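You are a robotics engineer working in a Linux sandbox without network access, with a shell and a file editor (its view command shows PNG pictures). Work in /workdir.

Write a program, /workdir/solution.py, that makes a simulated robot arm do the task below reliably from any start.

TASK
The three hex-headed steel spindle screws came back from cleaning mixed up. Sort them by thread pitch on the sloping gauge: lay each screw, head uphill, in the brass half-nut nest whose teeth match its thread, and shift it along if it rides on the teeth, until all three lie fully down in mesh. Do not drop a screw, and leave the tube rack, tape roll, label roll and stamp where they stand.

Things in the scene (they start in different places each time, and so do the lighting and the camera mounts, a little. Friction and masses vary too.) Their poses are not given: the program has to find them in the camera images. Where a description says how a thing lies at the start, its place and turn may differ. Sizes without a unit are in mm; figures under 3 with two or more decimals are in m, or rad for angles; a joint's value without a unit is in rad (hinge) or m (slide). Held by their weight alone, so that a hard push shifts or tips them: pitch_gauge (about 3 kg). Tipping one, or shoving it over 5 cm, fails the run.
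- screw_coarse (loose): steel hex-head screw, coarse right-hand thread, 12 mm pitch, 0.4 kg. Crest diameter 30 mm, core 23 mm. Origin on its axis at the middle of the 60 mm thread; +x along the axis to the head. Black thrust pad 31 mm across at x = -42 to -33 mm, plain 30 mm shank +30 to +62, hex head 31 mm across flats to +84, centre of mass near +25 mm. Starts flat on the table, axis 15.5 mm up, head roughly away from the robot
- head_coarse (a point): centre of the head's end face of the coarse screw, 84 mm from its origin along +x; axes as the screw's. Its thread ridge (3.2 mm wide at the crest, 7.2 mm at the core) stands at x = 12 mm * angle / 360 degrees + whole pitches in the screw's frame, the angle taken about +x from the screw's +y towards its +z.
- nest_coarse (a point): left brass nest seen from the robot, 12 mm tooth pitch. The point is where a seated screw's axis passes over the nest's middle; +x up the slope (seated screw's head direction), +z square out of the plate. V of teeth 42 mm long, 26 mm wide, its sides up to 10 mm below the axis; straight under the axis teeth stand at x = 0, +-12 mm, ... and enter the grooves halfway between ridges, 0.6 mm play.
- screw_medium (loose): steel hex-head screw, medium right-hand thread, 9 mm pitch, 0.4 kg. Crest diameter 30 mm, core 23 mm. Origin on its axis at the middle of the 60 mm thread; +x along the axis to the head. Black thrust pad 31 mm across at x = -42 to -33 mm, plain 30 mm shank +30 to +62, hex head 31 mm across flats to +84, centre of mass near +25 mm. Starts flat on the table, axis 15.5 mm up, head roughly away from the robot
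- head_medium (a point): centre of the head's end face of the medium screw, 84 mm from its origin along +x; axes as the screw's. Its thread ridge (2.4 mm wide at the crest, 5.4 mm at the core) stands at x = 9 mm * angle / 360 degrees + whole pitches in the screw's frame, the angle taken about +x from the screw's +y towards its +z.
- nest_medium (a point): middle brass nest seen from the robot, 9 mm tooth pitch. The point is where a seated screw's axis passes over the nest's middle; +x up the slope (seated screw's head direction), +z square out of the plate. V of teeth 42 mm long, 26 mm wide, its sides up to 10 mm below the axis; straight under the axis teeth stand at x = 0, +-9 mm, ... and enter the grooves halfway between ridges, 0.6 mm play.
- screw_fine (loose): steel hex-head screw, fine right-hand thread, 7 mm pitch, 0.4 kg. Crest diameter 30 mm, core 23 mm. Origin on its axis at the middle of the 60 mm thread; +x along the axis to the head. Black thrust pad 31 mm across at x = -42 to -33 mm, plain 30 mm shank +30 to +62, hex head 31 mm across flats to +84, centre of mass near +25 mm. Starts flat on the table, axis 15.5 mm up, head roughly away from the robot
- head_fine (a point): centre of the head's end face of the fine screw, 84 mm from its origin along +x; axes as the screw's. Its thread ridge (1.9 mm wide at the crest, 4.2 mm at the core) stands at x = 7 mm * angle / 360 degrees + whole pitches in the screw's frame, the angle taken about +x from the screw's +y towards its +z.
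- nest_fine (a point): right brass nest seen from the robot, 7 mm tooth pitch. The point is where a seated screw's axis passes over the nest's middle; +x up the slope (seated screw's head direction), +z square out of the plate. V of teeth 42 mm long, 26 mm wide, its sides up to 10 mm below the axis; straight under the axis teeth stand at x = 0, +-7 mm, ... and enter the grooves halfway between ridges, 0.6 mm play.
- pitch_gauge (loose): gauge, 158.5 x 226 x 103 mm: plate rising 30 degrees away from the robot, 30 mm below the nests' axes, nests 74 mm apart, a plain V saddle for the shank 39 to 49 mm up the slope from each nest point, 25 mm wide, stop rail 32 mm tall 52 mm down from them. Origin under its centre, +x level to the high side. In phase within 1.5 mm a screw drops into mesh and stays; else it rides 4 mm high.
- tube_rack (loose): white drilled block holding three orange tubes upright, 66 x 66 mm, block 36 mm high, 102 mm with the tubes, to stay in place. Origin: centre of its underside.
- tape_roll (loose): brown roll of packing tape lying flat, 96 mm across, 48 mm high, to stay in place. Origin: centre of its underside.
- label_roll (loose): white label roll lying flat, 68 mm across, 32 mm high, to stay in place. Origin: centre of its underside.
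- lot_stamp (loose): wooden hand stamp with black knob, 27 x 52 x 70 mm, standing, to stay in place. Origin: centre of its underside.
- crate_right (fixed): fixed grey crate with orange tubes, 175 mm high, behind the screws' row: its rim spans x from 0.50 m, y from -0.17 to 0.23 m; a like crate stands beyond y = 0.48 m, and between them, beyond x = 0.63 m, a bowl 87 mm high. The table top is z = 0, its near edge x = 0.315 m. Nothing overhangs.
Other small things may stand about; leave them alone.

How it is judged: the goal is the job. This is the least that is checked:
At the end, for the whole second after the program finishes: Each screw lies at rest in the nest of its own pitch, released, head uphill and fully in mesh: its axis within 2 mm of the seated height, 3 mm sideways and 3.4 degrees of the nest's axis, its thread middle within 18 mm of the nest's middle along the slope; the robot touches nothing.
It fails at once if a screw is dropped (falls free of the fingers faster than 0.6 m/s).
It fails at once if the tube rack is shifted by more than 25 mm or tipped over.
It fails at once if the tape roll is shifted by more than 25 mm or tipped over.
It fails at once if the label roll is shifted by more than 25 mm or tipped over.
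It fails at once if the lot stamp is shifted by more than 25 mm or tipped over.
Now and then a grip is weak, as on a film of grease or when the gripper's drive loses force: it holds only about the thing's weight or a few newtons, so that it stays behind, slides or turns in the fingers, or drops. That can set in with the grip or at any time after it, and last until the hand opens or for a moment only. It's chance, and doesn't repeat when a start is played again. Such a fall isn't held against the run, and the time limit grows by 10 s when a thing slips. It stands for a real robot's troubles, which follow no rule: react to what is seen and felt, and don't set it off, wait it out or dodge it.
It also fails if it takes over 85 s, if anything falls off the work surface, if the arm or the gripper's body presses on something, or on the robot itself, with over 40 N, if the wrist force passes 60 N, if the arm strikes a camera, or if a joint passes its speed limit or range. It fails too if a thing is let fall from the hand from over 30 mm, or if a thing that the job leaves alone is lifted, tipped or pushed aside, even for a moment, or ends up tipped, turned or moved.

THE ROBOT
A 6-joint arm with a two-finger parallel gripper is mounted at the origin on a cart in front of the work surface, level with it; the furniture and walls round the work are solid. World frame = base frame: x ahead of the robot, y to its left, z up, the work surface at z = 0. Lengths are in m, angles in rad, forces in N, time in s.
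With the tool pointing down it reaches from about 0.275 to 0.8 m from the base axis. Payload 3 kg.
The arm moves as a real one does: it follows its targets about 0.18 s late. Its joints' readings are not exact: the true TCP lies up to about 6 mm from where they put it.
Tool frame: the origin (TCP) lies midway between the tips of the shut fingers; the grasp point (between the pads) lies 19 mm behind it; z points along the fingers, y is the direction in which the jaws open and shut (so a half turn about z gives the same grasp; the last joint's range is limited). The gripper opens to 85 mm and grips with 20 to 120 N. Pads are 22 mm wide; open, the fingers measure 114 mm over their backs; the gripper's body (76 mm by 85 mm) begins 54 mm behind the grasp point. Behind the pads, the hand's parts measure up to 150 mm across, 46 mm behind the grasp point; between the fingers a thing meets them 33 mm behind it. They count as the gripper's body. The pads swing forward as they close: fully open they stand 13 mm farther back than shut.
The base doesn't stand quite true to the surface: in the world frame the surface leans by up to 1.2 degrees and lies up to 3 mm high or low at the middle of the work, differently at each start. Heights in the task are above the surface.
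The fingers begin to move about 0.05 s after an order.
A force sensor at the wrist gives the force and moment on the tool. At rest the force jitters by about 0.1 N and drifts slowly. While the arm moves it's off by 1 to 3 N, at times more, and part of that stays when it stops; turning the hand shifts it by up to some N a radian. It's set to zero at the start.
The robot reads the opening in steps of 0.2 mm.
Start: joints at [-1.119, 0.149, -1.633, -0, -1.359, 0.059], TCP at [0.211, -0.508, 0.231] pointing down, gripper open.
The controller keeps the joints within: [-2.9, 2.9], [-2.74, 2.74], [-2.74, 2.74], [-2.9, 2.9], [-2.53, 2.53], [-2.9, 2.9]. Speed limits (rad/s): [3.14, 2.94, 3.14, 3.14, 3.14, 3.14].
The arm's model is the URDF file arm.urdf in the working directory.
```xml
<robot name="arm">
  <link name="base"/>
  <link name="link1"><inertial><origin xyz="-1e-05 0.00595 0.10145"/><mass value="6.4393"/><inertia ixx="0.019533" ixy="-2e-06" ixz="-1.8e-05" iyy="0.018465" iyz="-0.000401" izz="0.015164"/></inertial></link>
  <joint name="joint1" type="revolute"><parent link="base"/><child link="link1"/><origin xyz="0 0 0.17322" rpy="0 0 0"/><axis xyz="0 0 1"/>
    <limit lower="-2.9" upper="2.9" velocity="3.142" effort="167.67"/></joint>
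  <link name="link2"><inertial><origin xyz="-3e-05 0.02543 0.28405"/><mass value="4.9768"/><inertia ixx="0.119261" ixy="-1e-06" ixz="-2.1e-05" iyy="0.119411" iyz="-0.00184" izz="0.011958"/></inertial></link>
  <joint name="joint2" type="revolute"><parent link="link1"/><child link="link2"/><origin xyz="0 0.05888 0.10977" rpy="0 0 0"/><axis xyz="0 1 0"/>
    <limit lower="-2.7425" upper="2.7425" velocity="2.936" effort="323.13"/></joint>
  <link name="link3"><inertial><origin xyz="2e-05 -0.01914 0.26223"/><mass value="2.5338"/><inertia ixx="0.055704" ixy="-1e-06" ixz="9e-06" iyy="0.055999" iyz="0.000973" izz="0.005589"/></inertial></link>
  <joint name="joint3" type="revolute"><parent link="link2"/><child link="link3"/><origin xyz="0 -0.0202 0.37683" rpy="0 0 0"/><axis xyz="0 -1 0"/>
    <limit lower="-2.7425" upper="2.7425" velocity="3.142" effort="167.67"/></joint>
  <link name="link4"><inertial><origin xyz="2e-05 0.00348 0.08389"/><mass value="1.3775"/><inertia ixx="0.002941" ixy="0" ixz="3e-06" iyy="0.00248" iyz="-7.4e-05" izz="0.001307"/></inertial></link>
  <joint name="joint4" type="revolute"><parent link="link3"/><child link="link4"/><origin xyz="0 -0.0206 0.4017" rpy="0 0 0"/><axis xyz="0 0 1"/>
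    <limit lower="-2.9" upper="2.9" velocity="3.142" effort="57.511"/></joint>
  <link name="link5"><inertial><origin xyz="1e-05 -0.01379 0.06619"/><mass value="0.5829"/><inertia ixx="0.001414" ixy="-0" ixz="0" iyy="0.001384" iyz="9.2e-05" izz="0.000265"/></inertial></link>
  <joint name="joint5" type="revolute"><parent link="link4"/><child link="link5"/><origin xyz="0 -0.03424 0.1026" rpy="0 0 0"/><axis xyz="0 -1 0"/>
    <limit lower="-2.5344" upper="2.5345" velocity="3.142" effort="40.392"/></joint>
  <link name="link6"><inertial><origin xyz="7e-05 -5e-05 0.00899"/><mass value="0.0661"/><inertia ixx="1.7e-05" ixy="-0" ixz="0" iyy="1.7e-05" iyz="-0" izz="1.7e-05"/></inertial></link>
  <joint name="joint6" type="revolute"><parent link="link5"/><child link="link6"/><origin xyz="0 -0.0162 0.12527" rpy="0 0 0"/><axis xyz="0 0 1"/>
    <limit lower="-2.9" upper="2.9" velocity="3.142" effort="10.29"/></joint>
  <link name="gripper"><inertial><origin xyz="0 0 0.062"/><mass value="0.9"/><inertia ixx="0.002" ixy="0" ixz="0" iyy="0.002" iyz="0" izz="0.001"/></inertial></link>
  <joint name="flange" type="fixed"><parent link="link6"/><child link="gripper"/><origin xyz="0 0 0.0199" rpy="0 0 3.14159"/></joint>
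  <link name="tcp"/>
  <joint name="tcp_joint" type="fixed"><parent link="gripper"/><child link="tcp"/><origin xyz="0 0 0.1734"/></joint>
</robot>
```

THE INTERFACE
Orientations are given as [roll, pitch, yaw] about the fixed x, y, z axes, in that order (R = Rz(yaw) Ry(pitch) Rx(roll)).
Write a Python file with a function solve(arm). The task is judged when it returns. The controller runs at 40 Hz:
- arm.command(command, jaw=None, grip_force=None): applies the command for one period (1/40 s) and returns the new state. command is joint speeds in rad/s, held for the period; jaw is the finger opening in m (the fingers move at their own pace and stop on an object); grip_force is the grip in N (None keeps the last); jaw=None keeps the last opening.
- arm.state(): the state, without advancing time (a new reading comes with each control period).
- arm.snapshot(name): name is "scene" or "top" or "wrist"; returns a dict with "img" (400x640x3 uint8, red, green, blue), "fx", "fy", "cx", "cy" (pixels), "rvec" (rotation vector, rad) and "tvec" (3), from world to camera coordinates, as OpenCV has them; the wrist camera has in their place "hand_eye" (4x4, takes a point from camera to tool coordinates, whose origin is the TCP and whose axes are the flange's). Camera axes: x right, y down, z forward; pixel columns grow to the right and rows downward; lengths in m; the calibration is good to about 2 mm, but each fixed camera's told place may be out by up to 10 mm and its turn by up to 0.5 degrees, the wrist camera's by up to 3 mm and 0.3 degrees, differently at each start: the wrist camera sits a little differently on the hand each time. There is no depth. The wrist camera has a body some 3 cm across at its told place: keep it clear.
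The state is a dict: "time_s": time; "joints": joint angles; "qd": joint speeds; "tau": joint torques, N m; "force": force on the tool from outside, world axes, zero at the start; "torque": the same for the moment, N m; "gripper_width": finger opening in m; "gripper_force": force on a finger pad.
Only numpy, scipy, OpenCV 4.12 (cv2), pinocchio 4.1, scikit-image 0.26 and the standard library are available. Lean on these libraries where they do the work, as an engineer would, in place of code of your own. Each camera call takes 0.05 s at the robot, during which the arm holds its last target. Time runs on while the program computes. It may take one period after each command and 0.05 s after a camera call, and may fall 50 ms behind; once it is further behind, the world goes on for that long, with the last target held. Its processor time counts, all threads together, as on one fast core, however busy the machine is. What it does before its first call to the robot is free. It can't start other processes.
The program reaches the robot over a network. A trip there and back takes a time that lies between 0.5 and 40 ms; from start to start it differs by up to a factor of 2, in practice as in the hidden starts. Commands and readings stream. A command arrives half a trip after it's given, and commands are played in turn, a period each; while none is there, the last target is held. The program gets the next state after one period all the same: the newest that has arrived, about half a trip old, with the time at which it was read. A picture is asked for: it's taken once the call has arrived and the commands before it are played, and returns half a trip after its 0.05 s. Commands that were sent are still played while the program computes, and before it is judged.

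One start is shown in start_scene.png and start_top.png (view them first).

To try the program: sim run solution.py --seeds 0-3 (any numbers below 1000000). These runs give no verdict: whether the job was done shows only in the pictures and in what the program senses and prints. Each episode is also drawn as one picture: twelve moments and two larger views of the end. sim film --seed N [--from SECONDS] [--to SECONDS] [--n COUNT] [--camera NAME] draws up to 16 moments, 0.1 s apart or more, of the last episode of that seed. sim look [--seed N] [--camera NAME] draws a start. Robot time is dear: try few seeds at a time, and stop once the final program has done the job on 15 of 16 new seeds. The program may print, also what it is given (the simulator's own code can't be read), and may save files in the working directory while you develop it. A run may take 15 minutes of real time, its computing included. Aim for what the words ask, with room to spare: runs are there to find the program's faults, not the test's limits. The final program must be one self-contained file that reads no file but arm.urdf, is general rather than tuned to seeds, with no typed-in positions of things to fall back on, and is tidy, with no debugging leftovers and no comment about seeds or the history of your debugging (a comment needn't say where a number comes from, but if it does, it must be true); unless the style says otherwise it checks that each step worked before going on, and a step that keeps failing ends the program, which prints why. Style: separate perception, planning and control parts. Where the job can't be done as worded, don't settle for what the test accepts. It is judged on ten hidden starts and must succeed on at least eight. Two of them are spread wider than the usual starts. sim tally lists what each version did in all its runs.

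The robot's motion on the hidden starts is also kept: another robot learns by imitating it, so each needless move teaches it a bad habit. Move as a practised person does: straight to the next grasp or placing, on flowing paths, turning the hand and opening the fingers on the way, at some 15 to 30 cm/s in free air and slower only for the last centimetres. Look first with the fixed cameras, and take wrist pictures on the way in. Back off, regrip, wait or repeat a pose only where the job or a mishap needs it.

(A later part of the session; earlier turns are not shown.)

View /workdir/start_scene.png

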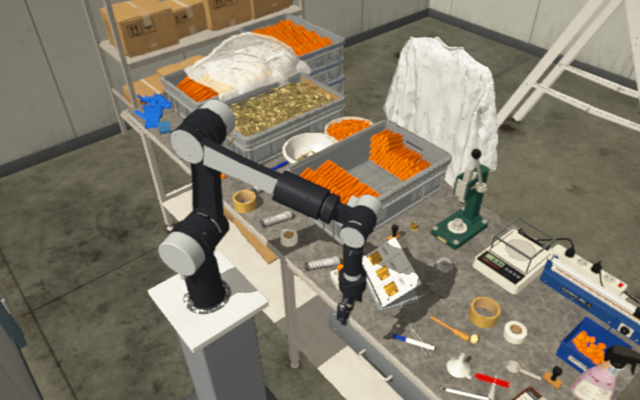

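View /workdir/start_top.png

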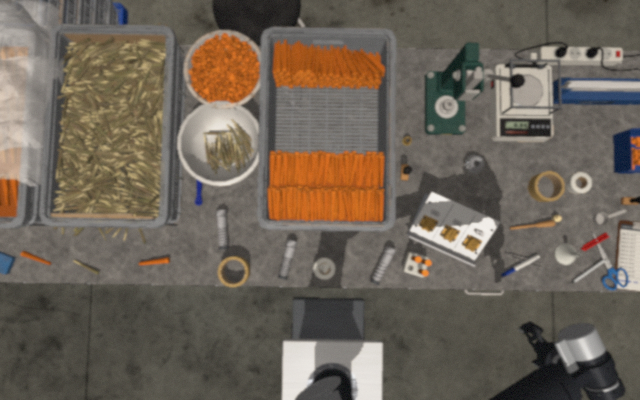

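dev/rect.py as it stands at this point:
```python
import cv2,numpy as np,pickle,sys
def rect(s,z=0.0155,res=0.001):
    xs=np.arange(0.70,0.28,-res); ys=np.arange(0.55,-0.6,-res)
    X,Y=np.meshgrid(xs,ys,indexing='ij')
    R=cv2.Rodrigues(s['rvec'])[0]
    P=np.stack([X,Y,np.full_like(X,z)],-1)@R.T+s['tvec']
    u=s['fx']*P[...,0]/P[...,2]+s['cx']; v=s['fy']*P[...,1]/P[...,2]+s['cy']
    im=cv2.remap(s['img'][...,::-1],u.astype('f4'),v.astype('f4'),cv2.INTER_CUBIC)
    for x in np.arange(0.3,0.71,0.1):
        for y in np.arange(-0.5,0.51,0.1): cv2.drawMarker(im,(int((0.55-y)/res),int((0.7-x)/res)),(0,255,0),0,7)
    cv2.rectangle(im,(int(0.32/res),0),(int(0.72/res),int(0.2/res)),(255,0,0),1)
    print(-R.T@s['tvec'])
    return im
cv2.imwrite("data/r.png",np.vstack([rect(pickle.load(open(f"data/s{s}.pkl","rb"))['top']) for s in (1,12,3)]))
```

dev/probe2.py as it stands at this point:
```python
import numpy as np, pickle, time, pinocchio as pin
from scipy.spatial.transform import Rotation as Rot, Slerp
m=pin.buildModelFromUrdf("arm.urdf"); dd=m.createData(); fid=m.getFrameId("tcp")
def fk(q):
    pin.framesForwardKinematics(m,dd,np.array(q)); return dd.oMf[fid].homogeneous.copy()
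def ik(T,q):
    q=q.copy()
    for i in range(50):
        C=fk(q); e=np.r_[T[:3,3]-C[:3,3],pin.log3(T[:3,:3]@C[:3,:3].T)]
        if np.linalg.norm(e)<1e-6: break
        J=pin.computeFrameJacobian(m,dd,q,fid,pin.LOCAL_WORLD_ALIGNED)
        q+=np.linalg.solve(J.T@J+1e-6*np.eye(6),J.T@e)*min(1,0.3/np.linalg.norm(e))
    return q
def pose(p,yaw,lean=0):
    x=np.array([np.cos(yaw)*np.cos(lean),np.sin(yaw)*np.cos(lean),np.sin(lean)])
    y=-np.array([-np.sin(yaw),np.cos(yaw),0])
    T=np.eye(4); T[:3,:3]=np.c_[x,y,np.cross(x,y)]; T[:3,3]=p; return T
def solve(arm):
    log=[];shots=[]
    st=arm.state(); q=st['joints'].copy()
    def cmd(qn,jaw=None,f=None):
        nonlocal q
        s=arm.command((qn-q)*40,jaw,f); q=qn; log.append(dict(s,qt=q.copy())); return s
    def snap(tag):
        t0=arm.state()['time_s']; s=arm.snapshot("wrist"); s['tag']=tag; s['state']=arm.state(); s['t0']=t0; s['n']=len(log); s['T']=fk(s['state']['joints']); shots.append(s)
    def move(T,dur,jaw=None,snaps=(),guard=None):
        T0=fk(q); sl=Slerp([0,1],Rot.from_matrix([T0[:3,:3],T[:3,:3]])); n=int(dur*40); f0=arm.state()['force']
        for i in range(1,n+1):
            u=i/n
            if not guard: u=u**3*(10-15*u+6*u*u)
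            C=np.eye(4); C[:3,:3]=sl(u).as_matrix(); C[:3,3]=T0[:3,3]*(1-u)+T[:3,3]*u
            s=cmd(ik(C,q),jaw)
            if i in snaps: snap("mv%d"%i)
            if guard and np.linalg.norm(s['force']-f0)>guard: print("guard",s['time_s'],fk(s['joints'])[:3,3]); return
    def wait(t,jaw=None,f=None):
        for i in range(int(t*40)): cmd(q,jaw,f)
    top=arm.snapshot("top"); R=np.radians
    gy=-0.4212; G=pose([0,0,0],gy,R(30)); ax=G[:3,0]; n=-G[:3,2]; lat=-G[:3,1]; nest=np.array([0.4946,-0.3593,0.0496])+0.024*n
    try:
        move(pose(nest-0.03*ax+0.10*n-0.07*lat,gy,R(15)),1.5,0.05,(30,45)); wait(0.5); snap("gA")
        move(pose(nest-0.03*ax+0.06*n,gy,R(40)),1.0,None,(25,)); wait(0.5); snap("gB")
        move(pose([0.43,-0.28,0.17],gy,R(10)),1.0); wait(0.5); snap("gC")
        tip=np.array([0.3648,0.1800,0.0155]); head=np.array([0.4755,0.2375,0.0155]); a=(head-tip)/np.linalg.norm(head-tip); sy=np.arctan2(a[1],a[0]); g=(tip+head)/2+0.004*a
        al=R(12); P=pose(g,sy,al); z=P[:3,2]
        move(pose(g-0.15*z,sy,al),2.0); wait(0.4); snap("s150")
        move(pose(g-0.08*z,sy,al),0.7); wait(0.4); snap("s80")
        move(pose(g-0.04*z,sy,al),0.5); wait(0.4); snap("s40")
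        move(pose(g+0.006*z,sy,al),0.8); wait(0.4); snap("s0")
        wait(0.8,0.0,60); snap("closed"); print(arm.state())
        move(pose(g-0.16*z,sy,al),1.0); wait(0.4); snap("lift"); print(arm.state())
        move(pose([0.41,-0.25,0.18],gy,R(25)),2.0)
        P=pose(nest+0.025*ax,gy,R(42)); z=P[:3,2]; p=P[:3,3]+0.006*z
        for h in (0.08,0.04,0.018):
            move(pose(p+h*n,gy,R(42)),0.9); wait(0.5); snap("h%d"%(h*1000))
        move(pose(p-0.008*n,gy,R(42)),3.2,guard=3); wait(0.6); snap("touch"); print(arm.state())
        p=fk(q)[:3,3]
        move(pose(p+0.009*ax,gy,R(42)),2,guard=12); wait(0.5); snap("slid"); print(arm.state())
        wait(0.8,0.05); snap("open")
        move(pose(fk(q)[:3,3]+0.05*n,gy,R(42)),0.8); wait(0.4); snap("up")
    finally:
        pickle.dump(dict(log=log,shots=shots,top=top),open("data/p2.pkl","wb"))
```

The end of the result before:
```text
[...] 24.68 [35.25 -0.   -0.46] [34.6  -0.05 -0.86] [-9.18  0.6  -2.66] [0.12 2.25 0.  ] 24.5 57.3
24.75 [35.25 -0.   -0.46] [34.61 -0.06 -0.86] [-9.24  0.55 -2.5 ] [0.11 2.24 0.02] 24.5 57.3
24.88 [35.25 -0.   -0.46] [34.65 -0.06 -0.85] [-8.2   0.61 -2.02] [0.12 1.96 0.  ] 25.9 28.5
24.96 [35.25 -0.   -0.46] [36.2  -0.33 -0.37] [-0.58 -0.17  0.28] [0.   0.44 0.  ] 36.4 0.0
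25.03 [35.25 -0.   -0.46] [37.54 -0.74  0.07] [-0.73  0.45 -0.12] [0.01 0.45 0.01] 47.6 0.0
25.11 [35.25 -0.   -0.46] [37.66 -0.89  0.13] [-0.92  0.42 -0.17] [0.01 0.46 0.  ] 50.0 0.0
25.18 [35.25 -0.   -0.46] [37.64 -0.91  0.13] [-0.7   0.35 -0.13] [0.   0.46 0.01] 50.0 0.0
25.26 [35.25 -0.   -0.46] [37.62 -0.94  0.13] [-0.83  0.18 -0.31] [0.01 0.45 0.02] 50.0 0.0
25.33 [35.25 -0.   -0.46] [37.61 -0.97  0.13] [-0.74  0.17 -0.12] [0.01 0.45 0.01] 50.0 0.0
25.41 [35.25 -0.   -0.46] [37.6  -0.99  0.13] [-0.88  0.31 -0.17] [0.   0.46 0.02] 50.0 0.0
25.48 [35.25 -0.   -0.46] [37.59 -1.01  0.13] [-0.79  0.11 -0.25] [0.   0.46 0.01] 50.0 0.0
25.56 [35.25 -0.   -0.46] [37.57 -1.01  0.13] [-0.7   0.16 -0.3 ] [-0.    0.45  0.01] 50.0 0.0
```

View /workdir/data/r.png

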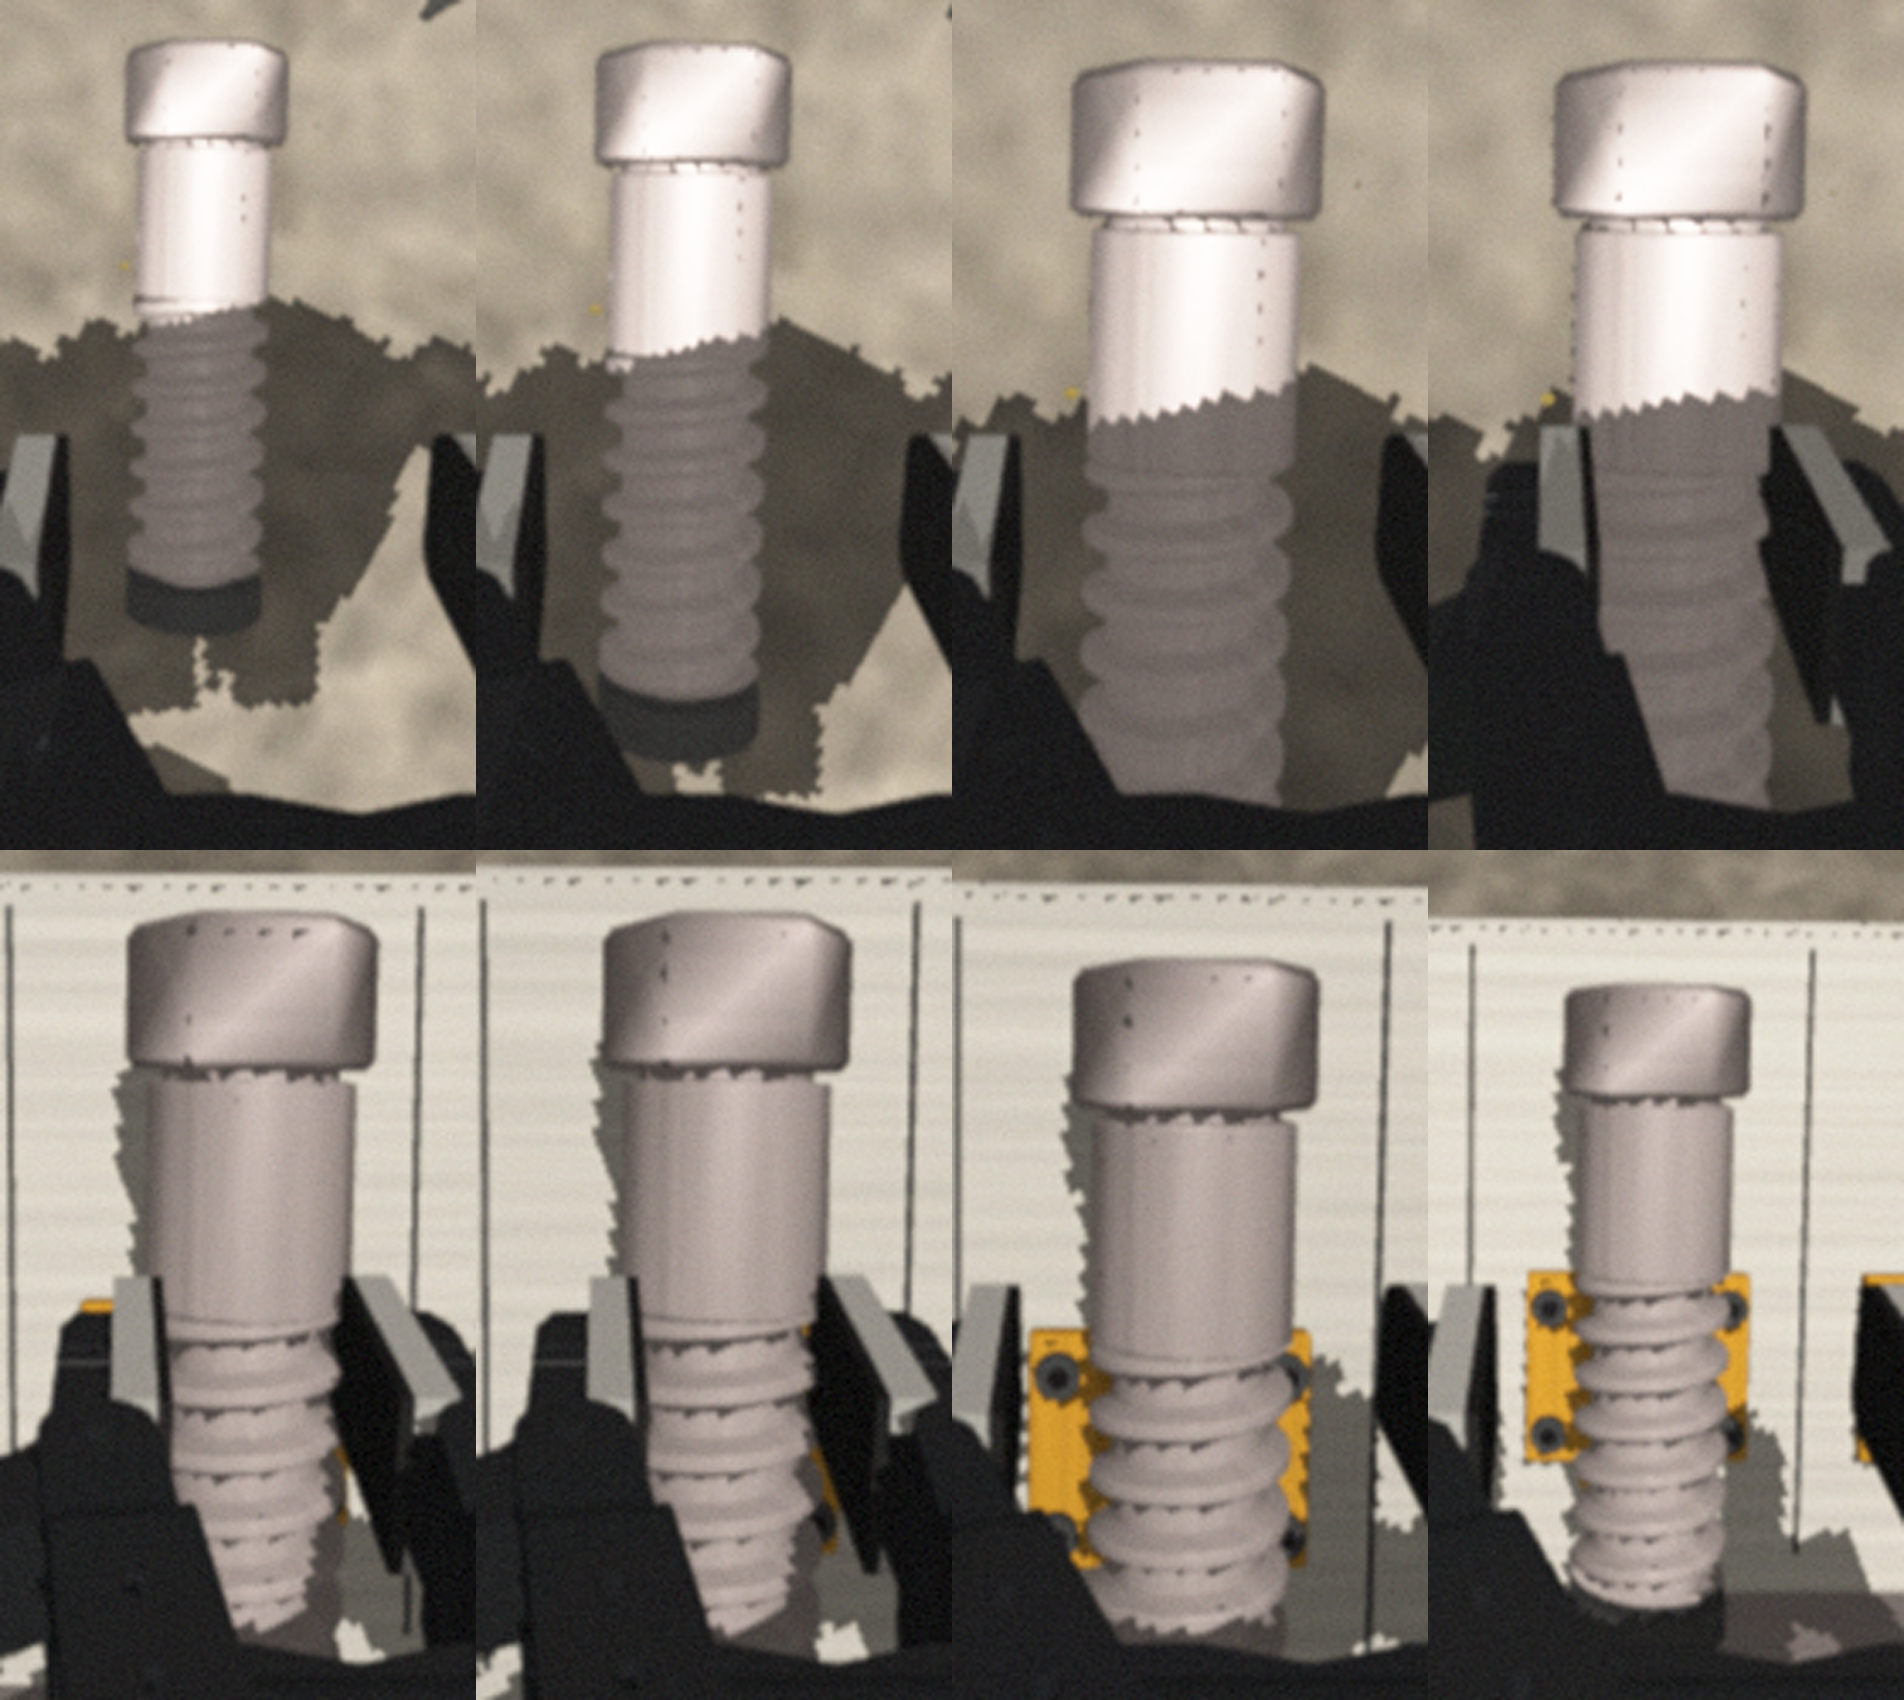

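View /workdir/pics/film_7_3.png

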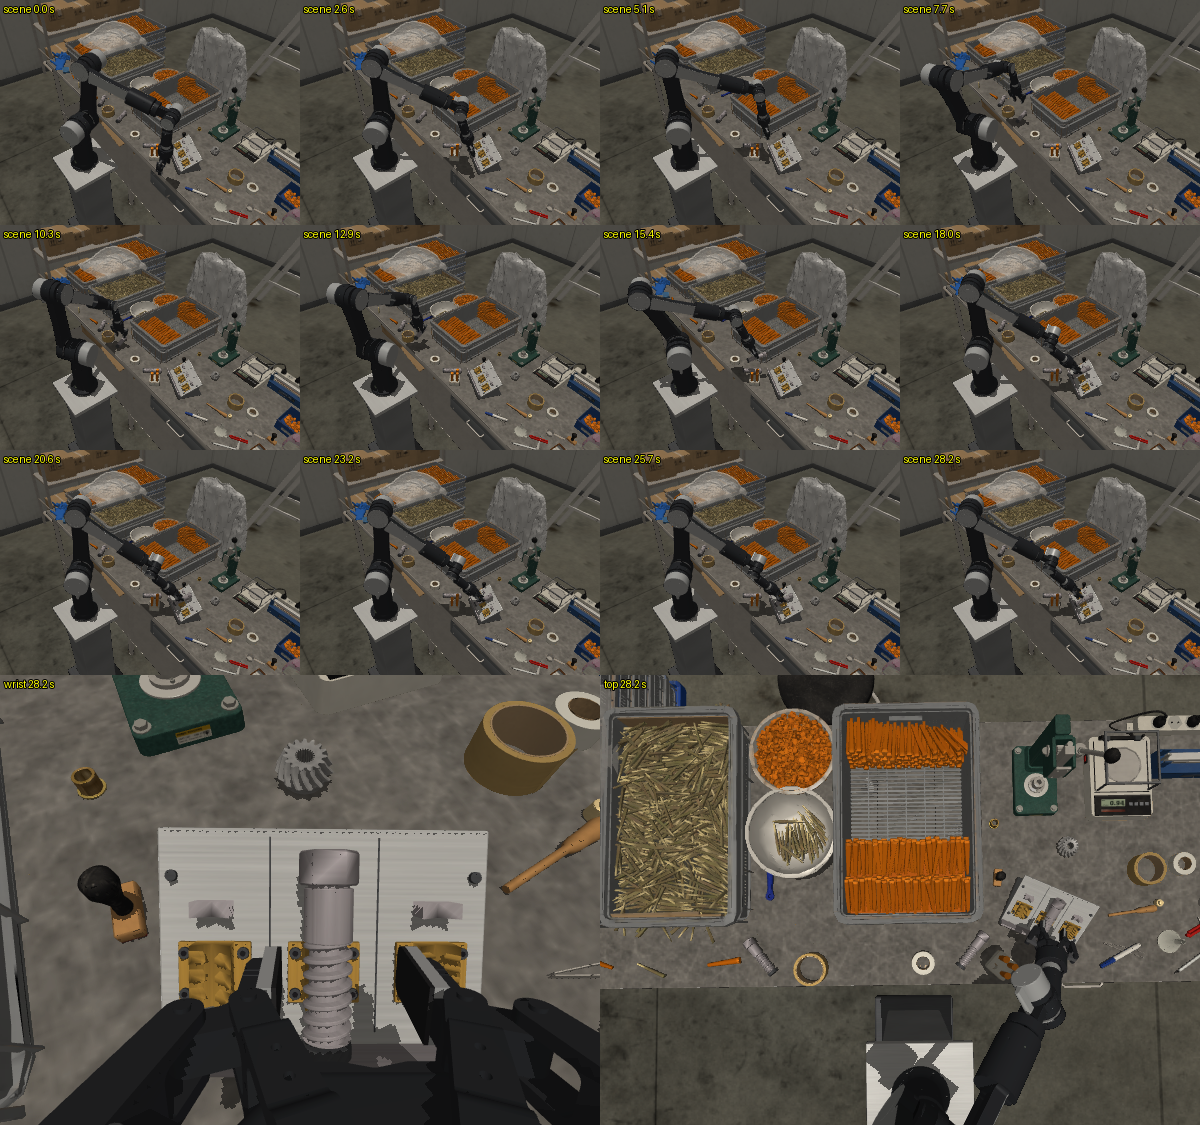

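```bash
cd /workdir; cat > dev/reg.py <<'E'
# give the 'look' pictures an approximate calibration by registering them to a calibrated one
import cv2,numpy as np,pickle
ref=pickle.load(open("data/s3.pkl","rb"))['top']
R=cv2.Rodrigues(ref['rvec'])[0]; K=np.array([[ref['fx'],0,ref['cx']],[0,ref['fy'],ref['cy']],[0,0,1]])
sift=cv2.SIFT_create(contrastThreshold=0.01)
g=lambda im: cv2.resize(cv2.cvtColor(im,cv2.COLOR_RGB2GRAY),None,fx=2,fy=2,interpolation=cv2.INTER_CUBIC)
mask=np.zeros((800,1280),np.uint8); mask[440:560,:330]=1; mask[330:560,1010:]=1; mask[220:420,340:440]=1; mask[90:340,790:1280]=1;mask[460:560,:]=1
k0,d0=sift.detectAndCompute(g(ref['img']),mask)
out={}
for s in range(40):
    im=cv2.imread(f"data/look/top_{s}.png")[...,::-1].copy()
    k,d=sift.detectAndCompute(g(im),None)
    m=[a for a,b in cv2.BFMatcher().knnMatch(d0,d,k=2) if a.distance<0.8*b.distance]
    a=(np.array([k0[x.queryIdx].pt for x in m])-.5)/2; b=(np.array([k[x.trainIdx].pt for x in m])-.5)/2
    o=-R.T@ref['tvec']; r=np.c_[a,np.ones(len(a))]@np.linalg.inv(K).T@R; P=o+r*((0.01-o[2])/r[:,2:])
    ok,rv,tv,inl=cv2.solvePnPRansac(P,b,K,None,ref['rvec'].copy(),ref['tvec'].copy(),True,500,2.0)
    print(s,len(inl),(-cv2.Rodrigues(rv)[0].T@tv.ravel()).round(3),end='; ')
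    out[s]=dict(ref,img=im,rvec=rv.ravel(),tvec=tv.ravel())
for s in (0,1,3,12,20): out[s]=pickle.load(open(f"data/s{s}.pkl","rb"))['top']
pickle.dump(out,open("data/tops.pkl","wb"))
ims=[cv2.resize(pickle.load(open(f"data/s{s}.pkl","rb"))['wrist']['img'][230:330,190:530,::-1],None,fx=3,fy=3,interpolation=cv2.INTER_CUBIC) for s in (0,1,3,12,20)]
cv2.imwrite("data/r.png",np.vstack(ims))
d=pickle.load(open("data/p2.pkl","rb")); S={s['tag']:s['img'] for s in d['shots']}
print()
for nm,(u,v) in dict(gear=(321,55),stamp=(95,175),tape=(530,40),bolt=(164,169),bolt2=(523,169),head=(353,150)).items():
    t=S['touch'][v-20:v+20,u-20:u+20]
    print(nm,[np.subtract(cv2.minMaxLoc(cv2.matchTemplate(S[k][max(v-40,0):v+50,u-40:u+40],t,cv2.TM_CCOEFF_NORMED))[3],(20,20)) for k in('slid','open')])
E
python dev/reg.py
```

View /workdir/data/r.png

```text
0 290 [0.502 0.058 1.39 ]; 1 498 [0.485 0.04  1.387]; 2 533 [0.461 0.035 1.41 ]; 3 1007 [0.475 0.035 1.405]; 4 292 [0.49  0.037 1.385]; 5 183 [0.461 0.038 1.415]; 6 288 [0.472 0.019 1.41 ]; 7 270 [0.505 0.061 1.38 ]; 8 287 [0.48  0.049 1.405]; 9 311 [0.467 0.035 1.41 ]; 10 299 [0.472 0.037 1.417]; 11 228 [0.45  0.037 1.38 ]; 12 461 [0.459 0.033 1.412]; 13 411 [0.483 0.028 1.387]; 14 346 [0.454 0.032 1.381]; 15 273 [0.464 0.017 1.381]; 16 440 [0.459 0.036 1.412]; 17 319 [0.487 0.046 1.381]; 18 402 [0.45  0.029 1.412]; 19 309 [0.463 0.022 1.414]; 20 187 [0.488 0.054 1.4  ]; 21 500 [0.47  0.027 1.412]; 22 318 [0.483 0.036 1.416]; 23 195 [0.481 0.05  1.41 ]; 24 296 [0.488 0.039 1.392]; 25 233 [0.488 0.049 1.414]; 26 337 [0.46  0.009 1.405]; 27 430 [0.464 0.029 1.419]; 28 317 [0.479 0.048 1.37 ]; 29 310 [0.504 0.037 1.406]; 30 242 [0.462 0.051 1.411]; 31 253 [0.484 0.06  1.398]; 32 206 [0.49  0.028 1.411]; 33 203 [0.49  0.024 1.404]; 34 516 [0.487 0.034 1.395]; 35 315 [0.487 0.039 1.395]; 36 311 [0.468 0.029 1.4  ]; 37 257 [0.49  0.061 1.401]; 38 289 [0.463 0.028 1.366]; 39 449 [0.469 0.027 1.405]; 
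gear [array([-1,  7]), array([-1, 11])]
stamp [array([-1, 12]), array([-1, 15])]
tape [array([-1,  6]), array([-2, 11])]
bolt [array([3, 3]), array([3, 7])]
bolt2 [array([-2,  3]), array([-5,  9])]
head [array([0, 0]), array([-3, 13])]
```

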